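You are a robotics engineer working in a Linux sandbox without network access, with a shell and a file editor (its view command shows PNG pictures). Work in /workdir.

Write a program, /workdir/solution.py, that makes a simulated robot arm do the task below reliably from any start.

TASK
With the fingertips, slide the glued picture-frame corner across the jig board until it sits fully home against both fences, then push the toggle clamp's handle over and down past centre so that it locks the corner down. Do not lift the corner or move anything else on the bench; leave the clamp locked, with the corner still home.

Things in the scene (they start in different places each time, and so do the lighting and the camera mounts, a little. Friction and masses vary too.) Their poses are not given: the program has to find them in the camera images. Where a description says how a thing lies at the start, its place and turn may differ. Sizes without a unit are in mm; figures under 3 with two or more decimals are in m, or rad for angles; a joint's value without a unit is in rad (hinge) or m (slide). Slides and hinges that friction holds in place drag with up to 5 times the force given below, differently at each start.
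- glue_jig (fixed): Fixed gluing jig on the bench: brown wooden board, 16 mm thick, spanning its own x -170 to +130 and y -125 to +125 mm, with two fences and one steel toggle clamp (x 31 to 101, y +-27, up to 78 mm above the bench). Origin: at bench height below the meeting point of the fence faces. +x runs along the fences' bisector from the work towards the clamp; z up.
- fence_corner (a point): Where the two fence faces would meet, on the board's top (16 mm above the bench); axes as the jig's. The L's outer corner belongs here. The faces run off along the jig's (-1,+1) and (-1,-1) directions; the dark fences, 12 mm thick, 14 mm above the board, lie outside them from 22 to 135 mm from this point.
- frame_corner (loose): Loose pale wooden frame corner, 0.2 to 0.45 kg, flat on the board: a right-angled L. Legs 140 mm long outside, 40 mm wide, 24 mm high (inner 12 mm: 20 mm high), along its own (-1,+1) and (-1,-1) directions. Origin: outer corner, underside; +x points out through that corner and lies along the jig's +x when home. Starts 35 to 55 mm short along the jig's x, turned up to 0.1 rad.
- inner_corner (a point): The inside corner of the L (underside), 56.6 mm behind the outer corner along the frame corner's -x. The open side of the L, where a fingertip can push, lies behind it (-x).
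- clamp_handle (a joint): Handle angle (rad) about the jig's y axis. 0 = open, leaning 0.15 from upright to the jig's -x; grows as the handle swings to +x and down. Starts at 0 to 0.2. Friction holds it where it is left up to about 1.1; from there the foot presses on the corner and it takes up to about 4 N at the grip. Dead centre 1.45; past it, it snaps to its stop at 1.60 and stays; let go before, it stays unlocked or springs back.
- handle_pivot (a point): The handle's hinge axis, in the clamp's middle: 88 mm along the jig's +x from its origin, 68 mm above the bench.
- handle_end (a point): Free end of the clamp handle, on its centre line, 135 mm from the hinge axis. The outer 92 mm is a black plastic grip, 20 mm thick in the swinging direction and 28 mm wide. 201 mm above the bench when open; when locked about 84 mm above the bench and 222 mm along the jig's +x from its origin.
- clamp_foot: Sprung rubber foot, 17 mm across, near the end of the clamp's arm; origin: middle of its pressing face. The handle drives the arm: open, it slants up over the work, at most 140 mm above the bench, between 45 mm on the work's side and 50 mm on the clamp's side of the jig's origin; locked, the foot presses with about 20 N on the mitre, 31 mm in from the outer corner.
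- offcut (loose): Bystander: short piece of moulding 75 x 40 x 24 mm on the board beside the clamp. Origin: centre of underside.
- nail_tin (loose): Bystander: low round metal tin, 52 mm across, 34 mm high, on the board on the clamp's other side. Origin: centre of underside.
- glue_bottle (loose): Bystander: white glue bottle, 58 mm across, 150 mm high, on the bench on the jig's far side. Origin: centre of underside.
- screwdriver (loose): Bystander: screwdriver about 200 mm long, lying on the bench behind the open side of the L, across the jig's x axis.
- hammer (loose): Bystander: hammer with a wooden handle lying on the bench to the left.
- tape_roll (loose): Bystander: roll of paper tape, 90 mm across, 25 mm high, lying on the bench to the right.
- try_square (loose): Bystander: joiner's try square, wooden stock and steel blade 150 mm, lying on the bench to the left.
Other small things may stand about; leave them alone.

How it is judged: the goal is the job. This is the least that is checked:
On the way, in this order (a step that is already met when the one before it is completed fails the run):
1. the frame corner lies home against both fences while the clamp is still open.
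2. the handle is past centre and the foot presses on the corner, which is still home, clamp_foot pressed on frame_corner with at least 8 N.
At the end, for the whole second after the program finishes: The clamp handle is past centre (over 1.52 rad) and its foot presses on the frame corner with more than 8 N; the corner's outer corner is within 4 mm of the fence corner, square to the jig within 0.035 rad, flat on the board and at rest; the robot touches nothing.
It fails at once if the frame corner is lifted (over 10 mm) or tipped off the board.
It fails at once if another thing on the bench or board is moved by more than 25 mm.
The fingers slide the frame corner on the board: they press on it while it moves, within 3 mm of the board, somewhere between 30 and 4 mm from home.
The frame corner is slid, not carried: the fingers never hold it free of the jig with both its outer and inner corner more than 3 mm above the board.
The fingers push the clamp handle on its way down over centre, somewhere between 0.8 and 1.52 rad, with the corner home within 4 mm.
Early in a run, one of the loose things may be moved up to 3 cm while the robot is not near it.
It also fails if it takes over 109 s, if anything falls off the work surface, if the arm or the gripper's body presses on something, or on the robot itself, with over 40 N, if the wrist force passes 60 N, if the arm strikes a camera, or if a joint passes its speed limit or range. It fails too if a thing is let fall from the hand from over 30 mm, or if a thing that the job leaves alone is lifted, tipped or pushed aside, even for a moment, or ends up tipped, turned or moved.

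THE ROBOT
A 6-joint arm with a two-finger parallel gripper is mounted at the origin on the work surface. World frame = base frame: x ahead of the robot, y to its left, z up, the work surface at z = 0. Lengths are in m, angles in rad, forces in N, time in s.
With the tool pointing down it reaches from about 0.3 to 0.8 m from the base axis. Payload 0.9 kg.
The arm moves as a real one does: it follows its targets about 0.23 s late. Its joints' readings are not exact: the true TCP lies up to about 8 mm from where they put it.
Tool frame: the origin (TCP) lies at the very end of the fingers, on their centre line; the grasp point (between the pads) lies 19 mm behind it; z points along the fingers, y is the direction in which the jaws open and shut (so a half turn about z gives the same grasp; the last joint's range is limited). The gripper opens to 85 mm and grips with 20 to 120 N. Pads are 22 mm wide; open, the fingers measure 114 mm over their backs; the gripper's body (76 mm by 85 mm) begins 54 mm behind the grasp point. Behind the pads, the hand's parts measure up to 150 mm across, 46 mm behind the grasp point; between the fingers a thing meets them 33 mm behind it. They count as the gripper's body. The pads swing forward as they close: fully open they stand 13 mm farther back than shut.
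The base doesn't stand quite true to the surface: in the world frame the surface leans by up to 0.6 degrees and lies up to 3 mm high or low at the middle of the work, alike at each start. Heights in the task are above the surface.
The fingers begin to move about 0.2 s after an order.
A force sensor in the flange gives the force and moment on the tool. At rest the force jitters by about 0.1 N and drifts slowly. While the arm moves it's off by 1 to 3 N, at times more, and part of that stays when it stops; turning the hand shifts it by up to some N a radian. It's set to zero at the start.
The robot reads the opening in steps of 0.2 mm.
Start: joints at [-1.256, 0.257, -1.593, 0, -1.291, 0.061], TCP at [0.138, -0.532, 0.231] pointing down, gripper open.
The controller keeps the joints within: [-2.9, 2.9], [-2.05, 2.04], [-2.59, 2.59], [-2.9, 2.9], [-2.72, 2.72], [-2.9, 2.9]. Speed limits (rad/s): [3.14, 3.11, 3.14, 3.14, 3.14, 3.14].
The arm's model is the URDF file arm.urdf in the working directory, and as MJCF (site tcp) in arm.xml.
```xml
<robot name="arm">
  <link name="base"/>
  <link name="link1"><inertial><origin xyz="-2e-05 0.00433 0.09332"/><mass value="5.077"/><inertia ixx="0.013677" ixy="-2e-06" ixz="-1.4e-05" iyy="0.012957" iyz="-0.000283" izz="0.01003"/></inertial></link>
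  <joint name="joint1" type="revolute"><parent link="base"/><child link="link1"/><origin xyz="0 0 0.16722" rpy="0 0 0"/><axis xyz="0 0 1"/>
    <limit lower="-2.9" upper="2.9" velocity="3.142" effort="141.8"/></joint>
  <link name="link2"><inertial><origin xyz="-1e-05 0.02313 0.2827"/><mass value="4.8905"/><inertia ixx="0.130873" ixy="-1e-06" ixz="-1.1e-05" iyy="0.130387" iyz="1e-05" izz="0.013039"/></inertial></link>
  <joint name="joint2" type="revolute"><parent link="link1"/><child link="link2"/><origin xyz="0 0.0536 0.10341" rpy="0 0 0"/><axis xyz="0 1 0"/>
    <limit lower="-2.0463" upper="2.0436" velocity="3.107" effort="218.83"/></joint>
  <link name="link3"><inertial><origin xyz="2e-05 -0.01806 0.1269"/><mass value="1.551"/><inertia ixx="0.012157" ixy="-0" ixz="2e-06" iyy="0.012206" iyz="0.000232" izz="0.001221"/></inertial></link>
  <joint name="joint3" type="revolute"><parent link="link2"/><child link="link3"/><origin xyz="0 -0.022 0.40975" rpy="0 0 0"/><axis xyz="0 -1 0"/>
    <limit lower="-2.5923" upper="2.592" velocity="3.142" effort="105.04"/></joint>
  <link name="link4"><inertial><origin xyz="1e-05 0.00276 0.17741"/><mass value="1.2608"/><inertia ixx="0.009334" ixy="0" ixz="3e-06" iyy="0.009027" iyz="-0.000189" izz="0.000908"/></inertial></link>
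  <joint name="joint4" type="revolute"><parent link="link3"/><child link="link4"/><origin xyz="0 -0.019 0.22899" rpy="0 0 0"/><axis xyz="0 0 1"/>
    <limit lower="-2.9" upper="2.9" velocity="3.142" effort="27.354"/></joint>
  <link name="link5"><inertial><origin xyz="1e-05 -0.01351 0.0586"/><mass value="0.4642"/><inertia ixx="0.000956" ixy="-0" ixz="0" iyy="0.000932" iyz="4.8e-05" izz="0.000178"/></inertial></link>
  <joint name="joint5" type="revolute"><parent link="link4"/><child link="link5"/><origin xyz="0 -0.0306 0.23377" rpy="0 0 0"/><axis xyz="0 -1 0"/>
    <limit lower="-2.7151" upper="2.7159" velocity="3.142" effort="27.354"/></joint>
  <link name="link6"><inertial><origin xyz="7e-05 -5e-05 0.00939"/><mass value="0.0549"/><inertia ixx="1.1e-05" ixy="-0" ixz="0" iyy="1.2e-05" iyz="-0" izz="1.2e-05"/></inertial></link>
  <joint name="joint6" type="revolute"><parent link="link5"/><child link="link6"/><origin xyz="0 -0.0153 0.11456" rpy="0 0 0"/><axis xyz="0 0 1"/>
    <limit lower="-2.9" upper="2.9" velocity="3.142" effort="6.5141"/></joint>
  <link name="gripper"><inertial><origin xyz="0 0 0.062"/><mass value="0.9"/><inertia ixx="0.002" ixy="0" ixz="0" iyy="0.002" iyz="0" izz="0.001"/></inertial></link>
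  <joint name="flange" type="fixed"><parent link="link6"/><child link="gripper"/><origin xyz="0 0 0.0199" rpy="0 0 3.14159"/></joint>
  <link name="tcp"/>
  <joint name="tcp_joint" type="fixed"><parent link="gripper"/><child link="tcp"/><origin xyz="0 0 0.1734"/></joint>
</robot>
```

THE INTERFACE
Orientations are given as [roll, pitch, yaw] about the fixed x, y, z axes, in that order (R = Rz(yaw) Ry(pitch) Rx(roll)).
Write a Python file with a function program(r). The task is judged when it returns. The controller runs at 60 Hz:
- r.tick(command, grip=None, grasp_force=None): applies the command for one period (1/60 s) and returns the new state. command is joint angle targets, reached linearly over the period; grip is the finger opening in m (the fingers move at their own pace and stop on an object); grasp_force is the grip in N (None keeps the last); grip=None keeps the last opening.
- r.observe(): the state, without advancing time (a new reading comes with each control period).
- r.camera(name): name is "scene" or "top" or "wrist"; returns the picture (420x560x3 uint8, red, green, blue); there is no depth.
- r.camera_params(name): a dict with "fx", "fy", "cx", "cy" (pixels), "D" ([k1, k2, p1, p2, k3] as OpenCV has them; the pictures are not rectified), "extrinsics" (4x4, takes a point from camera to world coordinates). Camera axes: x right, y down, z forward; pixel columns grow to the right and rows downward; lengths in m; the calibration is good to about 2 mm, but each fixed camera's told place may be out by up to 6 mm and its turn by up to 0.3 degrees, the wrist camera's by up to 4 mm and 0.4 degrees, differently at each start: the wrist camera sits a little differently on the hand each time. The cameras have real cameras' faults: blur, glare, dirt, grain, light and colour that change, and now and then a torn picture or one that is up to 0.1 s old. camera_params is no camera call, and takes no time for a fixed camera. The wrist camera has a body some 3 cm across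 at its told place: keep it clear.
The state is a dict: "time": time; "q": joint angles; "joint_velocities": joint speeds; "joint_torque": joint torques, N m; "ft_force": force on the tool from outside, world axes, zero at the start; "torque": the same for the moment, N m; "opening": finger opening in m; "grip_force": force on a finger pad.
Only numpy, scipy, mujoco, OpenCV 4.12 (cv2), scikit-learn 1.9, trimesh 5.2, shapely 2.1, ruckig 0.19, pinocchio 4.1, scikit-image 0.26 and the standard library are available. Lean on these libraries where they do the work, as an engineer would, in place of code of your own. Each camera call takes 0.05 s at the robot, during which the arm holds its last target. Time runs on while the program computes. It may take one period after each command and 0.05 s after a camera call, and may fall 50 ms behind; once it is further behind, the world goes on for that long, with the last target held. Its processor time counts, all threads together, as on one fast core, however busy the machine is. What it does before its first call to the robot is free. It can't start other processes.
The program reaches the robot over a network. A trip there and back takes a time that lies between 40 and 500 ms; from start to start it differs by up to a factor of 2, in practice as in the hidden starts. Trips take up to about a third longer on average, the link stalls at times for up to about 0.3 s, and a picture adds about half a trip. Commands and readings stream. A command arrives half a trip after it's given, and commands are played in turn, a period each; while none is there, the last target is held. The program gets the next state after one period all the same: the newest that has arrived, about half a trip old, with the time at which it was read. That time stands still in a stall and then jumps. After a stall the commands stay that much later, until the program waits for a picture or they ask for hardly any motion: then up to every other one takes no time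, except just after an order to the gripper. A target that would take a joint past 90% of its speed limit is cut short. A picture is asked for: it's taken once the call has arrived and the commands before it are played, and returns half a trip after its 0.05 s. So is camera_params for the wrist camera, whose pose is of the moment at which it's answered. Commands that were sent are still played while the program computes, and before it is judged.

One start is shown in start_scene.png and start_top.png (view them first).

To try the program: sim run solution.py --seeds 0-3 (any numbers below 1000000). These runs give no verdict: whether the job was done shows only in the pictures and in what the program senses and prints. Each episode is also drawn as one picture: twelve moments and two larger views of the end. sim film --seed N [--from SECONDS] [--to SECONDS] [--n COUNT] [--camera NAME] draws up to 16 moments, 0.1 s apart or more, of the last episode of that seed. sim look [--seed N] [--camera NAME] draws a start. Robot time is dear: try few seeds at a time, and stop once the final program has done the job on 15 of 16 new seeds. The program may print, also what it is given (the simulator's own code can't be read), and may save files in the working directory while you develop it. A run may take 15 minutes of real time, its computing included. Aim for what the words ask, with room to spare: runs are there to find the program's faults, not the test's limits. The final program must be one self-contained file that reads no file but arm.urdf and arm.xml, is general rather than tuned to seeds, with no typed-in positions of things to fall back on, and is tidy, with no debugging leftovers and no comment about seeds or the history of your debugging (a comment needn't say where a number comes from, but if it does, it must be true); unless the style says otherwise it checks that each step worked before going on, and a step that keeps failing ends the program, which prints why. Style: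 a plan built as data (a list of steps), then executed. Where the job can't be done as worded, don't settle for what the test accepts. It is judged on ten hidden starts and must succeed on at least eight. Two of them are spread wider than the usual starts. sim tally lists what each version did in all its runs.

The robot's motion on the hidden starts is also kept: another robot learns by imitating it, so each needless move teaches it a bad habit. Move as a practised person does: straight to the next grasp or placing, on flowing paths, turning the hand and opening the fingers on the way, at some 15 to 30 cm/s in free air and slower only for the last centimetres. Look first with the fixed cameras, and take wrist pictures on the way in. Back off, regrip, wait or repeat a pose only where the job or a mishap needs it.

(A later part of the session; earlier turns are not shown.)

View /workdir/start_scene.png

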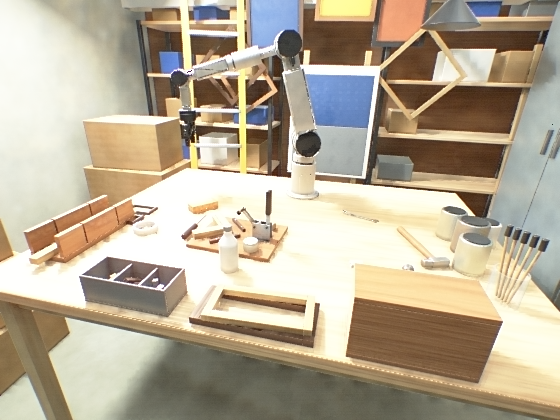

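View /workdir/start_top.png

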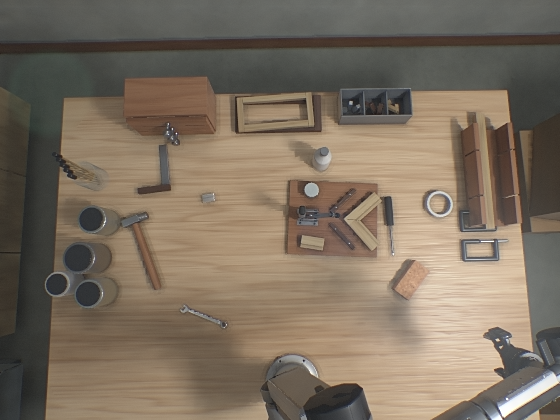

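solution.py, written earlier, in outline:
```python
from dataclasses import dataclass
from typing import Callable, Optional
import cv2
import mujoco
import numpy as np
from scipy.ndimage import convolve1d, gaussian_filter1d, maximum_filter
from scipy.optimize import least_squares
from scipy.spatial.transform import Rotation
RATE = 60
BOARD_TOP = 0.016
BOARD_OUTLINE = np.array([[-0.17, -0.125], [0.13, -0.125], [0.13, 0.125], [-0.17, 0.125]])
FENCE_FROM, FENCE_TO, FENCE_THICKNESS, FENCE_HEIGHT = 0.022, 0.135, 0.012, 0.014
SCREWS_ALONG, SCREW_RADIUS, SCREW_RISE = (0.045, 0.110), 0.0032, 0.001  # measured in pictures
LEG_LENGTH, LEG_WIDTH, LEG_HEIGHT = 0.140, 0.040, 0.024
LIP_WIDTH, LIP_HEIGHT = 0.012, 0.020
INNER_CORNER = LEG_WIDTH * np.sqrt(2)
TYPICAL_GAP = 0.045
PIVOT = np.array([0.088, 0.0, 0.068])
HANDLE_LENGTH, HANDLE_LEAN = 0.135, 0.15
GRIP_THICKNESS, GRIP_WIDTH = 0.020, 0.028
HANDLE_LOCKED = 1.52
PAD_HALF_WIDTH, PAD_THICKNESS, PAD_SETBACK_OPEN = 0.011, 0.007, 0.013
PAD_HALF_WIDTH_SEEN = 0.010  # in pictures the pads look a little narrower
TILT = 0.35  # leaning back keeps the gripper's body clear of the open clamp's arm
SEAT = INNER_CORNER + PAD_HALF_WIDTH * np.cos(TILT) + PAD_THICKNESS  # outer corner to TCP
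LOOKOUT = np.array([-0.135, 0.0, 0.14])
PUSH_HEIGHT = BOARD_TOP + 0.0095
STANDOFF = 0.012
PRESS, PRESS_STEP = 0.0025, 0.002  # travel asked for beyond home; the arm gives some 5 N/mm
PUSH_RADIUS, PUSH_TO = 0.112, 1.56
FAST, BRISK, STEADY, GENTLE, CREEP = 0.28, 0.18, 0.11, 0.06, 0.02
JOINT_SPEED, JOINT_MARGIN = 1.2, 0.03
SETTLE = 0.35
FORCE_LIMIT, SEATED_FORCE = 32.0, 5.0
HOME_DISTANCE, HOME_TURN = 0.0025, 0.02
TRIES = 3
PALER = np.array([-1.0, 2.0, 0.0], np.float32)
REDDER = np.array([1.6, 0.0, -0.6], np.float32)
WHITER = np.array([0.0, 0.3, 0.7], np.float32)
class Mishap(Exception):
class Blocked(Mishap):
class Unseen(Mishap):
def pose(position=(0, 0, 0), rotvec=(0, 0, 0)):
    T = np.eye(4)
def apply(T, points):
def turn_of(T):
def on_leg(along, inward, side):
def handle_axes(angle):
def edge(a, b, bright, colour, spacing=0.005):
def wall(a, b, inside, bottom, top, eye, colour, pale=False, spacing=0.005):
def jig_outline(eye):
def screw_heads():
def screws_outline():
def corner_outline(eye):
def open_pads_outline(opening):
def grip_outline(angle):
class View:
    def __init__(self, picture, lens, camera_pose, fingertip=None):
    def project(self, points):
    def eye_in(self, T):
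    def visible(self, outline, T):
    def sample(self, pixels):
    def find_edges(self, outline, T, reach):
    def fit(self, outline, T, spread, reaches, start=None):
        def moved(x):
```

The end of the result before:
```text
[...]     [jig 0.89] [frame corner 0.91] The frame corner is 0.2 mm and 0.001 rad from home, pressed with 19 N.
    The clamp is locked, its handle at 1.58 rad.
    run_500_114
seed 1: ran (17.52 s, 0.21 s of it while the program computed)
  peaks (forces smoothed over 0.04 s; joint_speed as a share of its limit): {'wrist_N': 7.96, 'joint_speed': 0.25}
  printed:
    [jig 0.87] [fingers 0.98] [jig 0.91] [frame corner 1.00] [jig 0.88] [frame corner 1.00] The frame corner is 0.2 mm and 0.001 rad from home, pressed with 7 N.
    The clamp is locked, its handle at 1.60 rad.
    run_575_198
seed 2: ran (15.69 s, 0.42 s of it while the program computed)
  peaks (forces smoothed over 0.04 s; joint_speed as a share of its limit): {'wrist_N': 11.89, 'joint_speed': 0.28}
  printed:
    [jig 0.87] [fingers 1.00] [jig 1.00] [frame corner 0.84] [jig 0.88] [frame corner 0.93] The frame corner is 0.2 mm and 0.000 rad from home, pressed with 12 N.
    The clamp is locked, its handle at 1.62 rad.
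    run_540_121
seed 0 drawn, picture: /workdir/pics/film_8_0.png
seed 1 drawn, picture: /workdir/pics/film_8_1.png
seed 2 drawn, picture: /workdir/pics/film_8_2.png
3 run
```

```bash
cd /workdir; cat > dev/an.py <<'E'
import sys;sys.path.insert(0,'.')
import solution as S, pickle,numpy as np,cv2
from solution import *
import importlib.util
np.set_printoptions(precision=1,suppress=True,linewidth=150)
class R:
    def observe(s):return {'q':np.zeros(6)}
A=Arm(R())
def draw(im,v,items):
    im=im.copy()
    for o,T in items:
        for p in v.project(apply(T,o[:,0])): cv2.circle(im,tuple(np.round(p*16).astype(int)),12,(0,255,0),-1,cv2.LINE_AA,4)
    return im
def views(d):
    out=[]
    for n,im,s,k in d['pics']:
        if n=='wrist' and k>0:
            H=A.forward(s['q']);out.append((im,View(im,d['par']['wrist'],H@d['mount'],H[:3,3]),apply(np.linalg.inv(d['jig']),H[:3,3])))
    return out
if __name__=='__main__':
  rows=[]
  for f in sys.argv[1:]:
    d=pickle.load(open(f,'rb'));J=d['jig'];Ji=np.linalg.inv(J);print(f)
    for i,(q,s) in enumerate(d['log']):
        if i%10==0 and i>170:print(i,round(s['time'],2),apply(Ji,A.forward(q)[:3,3])*1e3,apply(Ji,A.forward(s['q'])[:3,3])*1e3,Ji[:3,:3]@(s['ft_force']-d['tare']))
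    V=views(d);t=[]
    C=J@read_work(V[0][1],J)[1];t.append(draw(V[0][0],V[0][1],[(corner_outline(V[0][1].eye_in(C)),C),(jig_outline(V[0][1].eye_in(J)),J)]))
    S.require=lambda *a:None
    C=J@read_seating(V[1][1],J);t.append(draw(V[1][0],V[1][1],[(corner_outline(V[1][1].eye_in(C)),C),(screws_outline(),J)]))
    t.append(draw(V[-1][0],V[-1][1],[(grip_outline(1.6),J)]));rows.append(np.hstack(t))
  cv2.imwrite('m.png',np.vstack(rows)[...,::-1])
E
python dev/an.py data/run_500_114.pkl data/run_575_198.pkl data/run_540_121.pkl | head -150
```

View /workdir/m.png

View /workdir/pics/film_8_1.png

```text
data/run_500_114.pkl
180 5.59 [-135.1   -3.4  135.5] [-135.8   -3.8  140.8] [-0.2  0.5 -0.3]
190 5.72 [-132.    -1.6  111.1] [-135.8   -3.8  140.8] [ 0.1  0.3 -0.4]
200 5.92 [-128.3    0.6   81.4] [-135.8   -3.9  140.7] [-0.  -0.2  0.2]
210 6.08 [-125.1    2.4   54.9] [-135.6   -3.9  140. ] [ 0.4  0.2 -0.4]
220 6.23 [-124.4    2.9   40.9] [-134.6   -4.4  133.4] [-0.7  0.4  1. ]
230 6.42 [-124.2    2.9   31.1] [-131.3   -1.8  106.8] [-0.4  1.  -0.7]
240 6.59 [-120.9    3.    25.8] [-127.9    0.3   80. ] [-0.3  0.3 -0.8]
250 6.75 [-113.9    3.3   25.5] [-125.4    2.2   57.9] [0.1 0.  0.1]
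260 6.92 [-105.     2.8   25.5] [-124.6    2.6   42.6] [0.3 0.8 0.6]
270 7.08 [-95.    1.9  25.5] [-124.     2.7   33.3] [0.1 0.1 0.3]
280 7.25 [-85.1   1.   25.5] [-120.4    3.1   27.5] [ 0.1  0.2 -0.9]
290 7.41 [-77.4   0.3  25.5] [-114.1    3.    26.1] [0.  0.5 0.1]
300 7.59 [-73.7   0.   25.5] [-105.3    2.6   25.4] [-1.5  0.1  0.5]
310 7.74 [-71.6   0.   25.5] [-96.9   2.1  25.1] [-1.6  0.6  2.2]
320 7.92 [-71.4   0.   25.5] [-86.8   1.3  25. ] [-0.8  0.8  3. ]
330 8.09 [-71.4   0.   25.5] [-78.9   0.8  24.9] [-1.5  0.4  3. ]
340 8.97 [-71.4   0.   25.5] [-73.2  -0.9  24.8] [-11.6  -2.1   7.5]
350 9.12 [-71.1   0.   25.5] [-73.2  -0.9  24.8] [-11.3  -1.8   7.8]
360 9.32 [-69.7   0.   25.5] [-73.2  -0.9  24.8] [-11.4  -1.8   7.6]
370 9.45 [-69.4   0.   25.5] [-73.2  -0.9  24.8] [-11.4  -1.9   7.5]
380 9.68 [-69.4   0.   25.5] [-73.3  -0.9  24.8] [-11.8  -1.8   7.7]
390 9.82 [-69.4   0.   25.5] [-73.   -1.1  24.8] [-12.5  -2.6   8.1]
400 10.65 [-69.8   0.   25.6] [-72.7  -1.3  24.8] [-18.9  -0.6   9.9]
410 10.84 [-74.8   0.   30.8] [-72.7  -1.3  24.8] [-19.   -0.6   9.7]
420 10.98 [-80.1   0.   63.8] [-72.7  -1.3  24.8] [-18.9  -0.7   9.8]
430 11.18 [-82.3   0.  109.7] [-72.7  -1.3  24.8] [-19.   -0.6   9.7]
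440 11.32 [-67.3   0.  149.9] [-72.8  -1.3  24.9] [-16.4  -0.1   3.4]
450 11.51 [-38.    0.  170.4] [-73.5   1.2  34.9] [-1.6 -3.3 -5.1]
460 11.66 [ -8.    0.  171.7] [-75.7   3.4  62.7] [-0.5 -0.6  0.4]
470 11.83 [ 21.9   0.  171.6] [-76.7   1.9 103.9] [-1.5  0.6 -0.6]
480 12.01 [ 46.3   0.  174.3] [-62.4   0.7 142.2] [-1.2 -0.1 -0.7]
490 12.15 [ 64.4   0.  179.1] [-40.7   0.7 159.9] [ 0.1 -1.1 -0. ]
500 12.34 [ 82.5   0.  181.3] [ -7.5   2.8 166.7] [0.6 0.3 0.2]
510 12.52 [100.8   0.  180.5] [ 22.5   2.6 170.7] [ 1.2  0.8 -0.5]
520 12.62 [118.7   0.  176.8] [ 38.3   2.6 173.1] [ 0.3  0.6 -0.2]
530 12.84 [135.7   0.  170.3] [ 63.1   0.8 178.3] [-5.7  1.2 -0.4]
540 13.02 [151.5   0.  161.1] [ 82.2   0.8 179.6] [-4.6 -0.  -3.7]
550 13.15 [165.6   0.  149.5] [ 97.2   0.3 179.5] [-4.   0.2 -2.6]
560 13.3 [177.6   0.  135.8] [113.2  -0.1 177.4] [-4.1  0.  -2.6]
570 13.48 [185.8   0.  123.4] [131.9  -0.3 171.3] [-3.8  1.3 -1.1]
580 13.67 [190.5   0.  114.1] [148.3  -0.4 162.5] [-4.   0.1 -0.3]
590 13.85 [194.2   0.  104.9] [163.1  -0.5 150.2] [-4.2  1.2  0.9]
600 14.01 [196.4   0.   98.5] [174.6  -0.5 137.8] [-5.6  0.1  1.8]
610 14.15 [195.4   0.  101. ] [182.   -0.5 127.4] [-4.8  0.6  1.8]
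620 14.34 [187.8   0.  117.5] [189.   -0.5 115.9] [-5.1  0.3  2.4]
630 14.49 [173.2   0.  142.1] [193.3  -0.6 107.9] [-3.   0.3  2.2]
640 14.67 [158.   0. 167.] [196.2  -0.6 101.5] [-2.   0.   1.2]
650 14.84 [150.4   0.  179.4] [196.3  -0.1 101.9] [ 0.4  0.2 -1.4]
660 14.98 [150.   0. 180.] [191.3   1.2 114.4] [ 0.5  1.  -1.3]
670 15.18 [150.   0. 180.] [174.5  -0.2 142.2] [ 1.3  0.3 -0.3]
data/run_575_198.pkl
180 5.04 [-155.6   20.7  143.2] [-312.4  168.7  170.9] [ 0.4 -2.7  0.1]
190 5.2 [-134.3    7.4  140.2] [-284.4  133.4  165.4] [ 0.4 -2.6  0.2]
200 5.38 [-128.9    4.2  139.4] [-250.3   96.9  159.3] [-0.  -1.6 -1.9]
210 5.53 [-128.8    4.1  139.4] [-216.8   66.1  153.7] [-0.1 -2.3  0.8]
220 5.71 [-128.8    4.1  139.4] [-178.7   36.4  147.8] [ 0.4 -0.2 -2.1]
230 6.66 [-128.8    4.1  139.4] [-129.     4.2  139.4] [-0.1  0.2  0. ]
240 6.83 [-129.1    3.9  134.1] [-128.8    4.2  139.4] [-0.   0.   0.4]
250 6.99 [-130.7    3.   109.5] [-128.8    4.2  139.4] [ 0.  -0.1  0. ]
260 7.17 [-132.6    1.9   79.6] [-128.8    4.2  139.4] [-0.2 -0.   0.2]
270 7.33 [-134.2    1.    53.5] [-128.5    4.   139.4] [-0.   0.2  0.3]
280 7.48 [-134.5    0.8   40.2] [-129.3    2.5  138.1] [0.  0.1 1.2]
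290 7.63 [-134.3    0.8   30.5] [-130.     2.1  124. ] [-0.   0.4  0.8]
300 7.84 [-130.6    0.7   25.7] [-131.     1.5   89.3] [1.4 0.3 1. ]
310 7.97 [-123.5    0.6   25.5] [-131.8    0.9   67.6] [ 0.2 -0.6  0.6]
320 8.16 [-114.3    0.5   25.5] [-133.6    0.8   47.2] [-0.3 -0.8 -0.1]
330 8.34 [-104.3    0.4   25.5] [-134.1    0.7   35. ] [-0.7 -0.   0.1]
340 8.49 [-94.3   0.2  25.5] [-133.4    1.5   28.6] [-0.2 -0.4 -0.2]
350 8.64 [-84.4   0.1  25.5] [-129.3    1.9   25.3] [-0.1  0.3  0.4]
360 8.82 [-77.1   0.   25.5] [-120.2    1.8   22.9] [-1.5  0.1 -0.3]
370 8.99 [-73.4   0.   25.5] [-110.6    0.8   24.5] [-0.9  0.1 -1.1]
380 9.17 [-71.5   0.   25.5] [-100.3    0.3   25.3] [-1.   0.2 -0.7]
390 9.33 [-71.4   0.   25.5] [-90.4   0.2  25.4] [-0.8  0.1 -0.5]
400 9.5 [-71.4   0.   25.5] [-81.6   0.   25.6] [-0.7 -0.  -1. ]
410 10.47 [-71.4   0.   25.5] [-73.3   0.1  25.6] [-7.2  2.1  0.1]
420 10.66 [-72.7   0.   25.8] [-73.3   0.1  25.6] [-7.   2.   0.4]
430 10.82 [-78.6   0.   37.3] [-73.3   0.1  25.6] [-7.1  2.   0.2]
440 10.93 [-82.1   0.   77.6] [-73.3   0.1  25.6] [-7.2  2.1  0.3]
450 11.16 [-80.7   0.  122.9] [-73.3   0.1  25.6] [-7.1  1.9  0. ]
460 11.32 [-58.8   0.  159. ] [-73.3   0.1  25.6] [-7.1  1.9  0.2]
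470 11.49 [-28.9   0.  171.6] [-73.2   0.8  36.6] [-0.3 -0.  -1.8]
480 11.63 [  1.1   0.  171.6] [-77.2  -0.3  65. ] [-0.   1.2 -0.3]
490 11.77 [ 30.3   0.  171.9] [-79.   -1.1  94. ] [-0.2 -0.4  0.5]
500 11.97 [ 52.    0.  175.8] [-70.4  -0.2 136.6] [-2.3 -0.1  0. ]
510 12.11 [ 69.9   0.  180. ] [-52.1  -2.3 161.1] [-0.3 -0.7 -0.5]
520 12.32 [ 88.1   0.  181.4] [-12.5   0.1 170.1] [-1.2 -0.6 -0.4]
530 12.48 [106.3   0.  179.7] [ 15.7  -0.  171.2] [0.6 0.7 0.4]
540 12.64 [123.9   0.  175.2] [ 39.5  -0.1 173.8] [-0.1 -0.1  0.6]
550 12.81 [140.7   0.  167.8] [ 58.2  -0.2 177.7] [-2.3 -0.4 -1.1]
560 12.97 [156.    0.  157.8] [ 76.2  -0.2 179.9] [-3.2 -1.  -1.4]
570 13.13 [169.5   0.  145.5] [ 93.9  -0.1 180.3] [-2.4 -0.8 -0.4]
580 13.29 [180.6   0.  131.6] [111.2  -0.2 177.9] [-2.5 -0.8 -0.9]
590 13.49 [187.4   0.  120.5] [132.   -0.2 171.2] [-3.   0.8 -0.4]
600 13.66 [191.7   0.  111.4] [148.1  -0.4 164.2] [-3.2 -0.5  0.2]
610 13.82 [195.1   0.  102.4] [161.8  -0.8 154.7] [-3.7 -0.4  0.1]
620 13.99 [196.5   0.   98.1] [175.1  -0.9 139.8] [-1.7 -1.8  3. ]
630 14.12 [194.    0.  104.5] [182.2  -1.  129.4] [-1.4 -2.5  3.6]
640 14.26 [183.8   0.  124.6] [187.1  -1.  120.7] [-1.9 -2.6  4.2]
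650 14.43 [168.5   0.  149.9] [191.7  -0.3 110.8] [-1.2 -2.7  2.3]
660 14.65 [154.4   0.  172.8] [195.6   1.  100.3] [-0.8 -0.6  0.9]
670 14.82 [150.    0.  179.9] [195.9   1.1  99.6] [-0.6 -0.9  0.3]
680 14.98 [150.   0. 180.] [191.9   3.  110.8] [-0.2  0.1  0.2]
690 15.13 [150.   0. 180.] [179.2   0.5 133.2] [-0.3  0.3 -0.1]
data/run_540_121.pkl
180 4.61 [-135.8   -5.7  140.6] [-151.9   -8.8  146. ] [-0.4 -0.7  0.7]
190 5.43 [-135.7   -5.6  140.5] [-135.9   -5.7  140.7] [0.2 0.2 0.4]
200 5.6 [-135.1   -4.   132. ] [-135.8   -5.7  140.6] [0.1 0.1 0.1]
210 5.77 [-132.9    1.1  105.3] [-135.7   -5.7  140.4] [-0.4 -0.2  0.9]
220 5.93 [-130.6    6.7   76. ] [-135.4   -4.8  137.7] [-0.4  0.3  0.1]
230 6.09 [-128.8   10.8   51.5] [-135.2   -4.5  133.1] [-0.1  0.6  0.7]
240 6.27 [-128.5   11.5   39.2] [-133.8   -1.7  116.1] [-1.4 -0.7  0.5]
250 6.42 [-128.2   11.5   29.7] [-131.7    3.4   90.5] [-0.1 -0.3 -0.2]
260 6.58 [-124.    11.1   25.6] [-129.7    8.2   65.7] [ 0.  -0.6 -0.8]
270 6.72 [-116.8   10.2   25.5] [-128.9   10.5   49.8] [ 1.4 -0.1 -0.6]
280 6.93 [-107.7    8.2   25.5] [-128.3   11.1   34.9] [ 0.2 -0.   0.7]
290 7.1 [-97.9   5.9  25.5] [-125.8   11.2   28.2] [-0.1  0.3  0.2]
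300 7.27 [-88.2   3.5  25.5] [-120.    10.6   26.2] [-0.5  0.2  0.8]
310 7.42 [-79.4   1.4  25.5] [-113.1   10.6   25.1] [-1.9 -0.4  1.9]
320 7.59 [-74.8   0.3  25.5] [-103.3    8.9   24.8] [-1.4  0.2  1.9]
330 7.74 [-72.    0.   25.5] [-94.6   6.   25. ] [-1.1  0.4 -0.5]
340 7.92 [-71.4   0.   25.5] [-84.8   3.1  25.2] [-1.4  0.3 -0.4]
350 8.07 [-71.4   0.   25.5] [-78.3   1.3  25.4] [-0.7  0.6  0.5]
360 8.27 [-71.4   0.   25.5] [-73.9   0.2  25.4] [-4.6  0.8 -0.4]
370 9.03 [-71.5   0.   25.5] [-73.2  -0.2  25.4] [-11.9   1.5   1.6]
380 9.19 [-75.4   0.   28.2] [-73.2  -0.2  25.4] [-11.8   1.3   1.8]
390 9.36 [-80.8   0.   55. ] [-73.2  -0.2  25.4] [-11.9   1.2   1.6]
400 9.52 [-83.    0.  100.8] [-73.2  -0.2  25.4] [-11.7   1.5   1.9]
410 9.62 [-72.3   0.  142.9] [-73.2  -0.2  25.4] [-10.8   1.2   1.6]
420 9.86 [-43.9   0.  168.6] [-75.5   2.   40.2] [ 0.4  0.1 -1.8]
430 9.98 [-13.9   0.  171.7] [-78.1  -0.3  64.3] [0.  0.2 0.7]
440 10.19 [ 16.1   0.  171.5] [-79.7  -0.4 104.2] [-1.5  0.5 -0.7]
450 10.35 [ 42.3   0.  173.4] [-68.7  -1.8 139.4] [-0.7 -0.  -0. ]
460 10.51 [ 60.9   0.  178.3] [-45.2  -2.1 161.9] [ 0.2 -0.   0.8]
470 10.68 [ 78.9   0.  181.1] [-15.   -0.3 170. ] [ 0.5  0.3 -0.9]
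480 10.87 [ 97.2   0.  180.9] [ 17.   -0.5 174.5] [-0.4  0.1  0.2]
490 10.98 [115.2   0.  177.8] [ 34.7  -0.3 176. ] [ 0.6 -0.1 -0.1]
500 11.16 [132.5   0.  171.8] [ 56.7  -0.3 178.7] [0.5 0.2 0.2]
510 11.34 [148.5   0.  163.1] [ 77.2  -0.3 180.6] [-1.4  0.3 -1.6]
520 11.52 [163.   0. 152.] [ 96.7  -0.2 180.2] [-1.  -0.3 -1.4]
530 11.7 [175.4   0.  138.6] [116.6  -0.2 176.6] [-0.7  0.2 -0.4]
540 11.86 [184.5   0.  125.5] [132.9  -0.2 170.8] [-1.3 -0.3  0. ]
550 12.03 [189.6   0.  115.9] [148.8  -0.2 162. ] [-0.8  0.1 -0.3]
560 12.2 [193.5   0.  106.8] [163.5  -0.2 150.2] [-1.1 -0.5  0.5]
570 12.37 [196.2   0.   99.3] [174.9  -0.3 137. ] [-1.2  1.3  0.9]
580 12.53 [196.    0.   99.5] [183.3  -0.2 124.9] [-2.8  0.   0.3]
590 12.68 [190.    0.  113.3] [188.8  -0.3 116.3] [-1.8  0.3  1.8]
600 12.85 [176.3   0.  137.1] [193.4  -0.1 107.2] [0.9 0.5 0.9]
610 13.03 [160.8   0.  162.4] [195.8   0.1 100.7] [0.4 0.2 0.2]
620 13.19 [150.9   0.  178.5] [195.7   0.5 101.2] [ 0.1 -0.6 -1.1]
```

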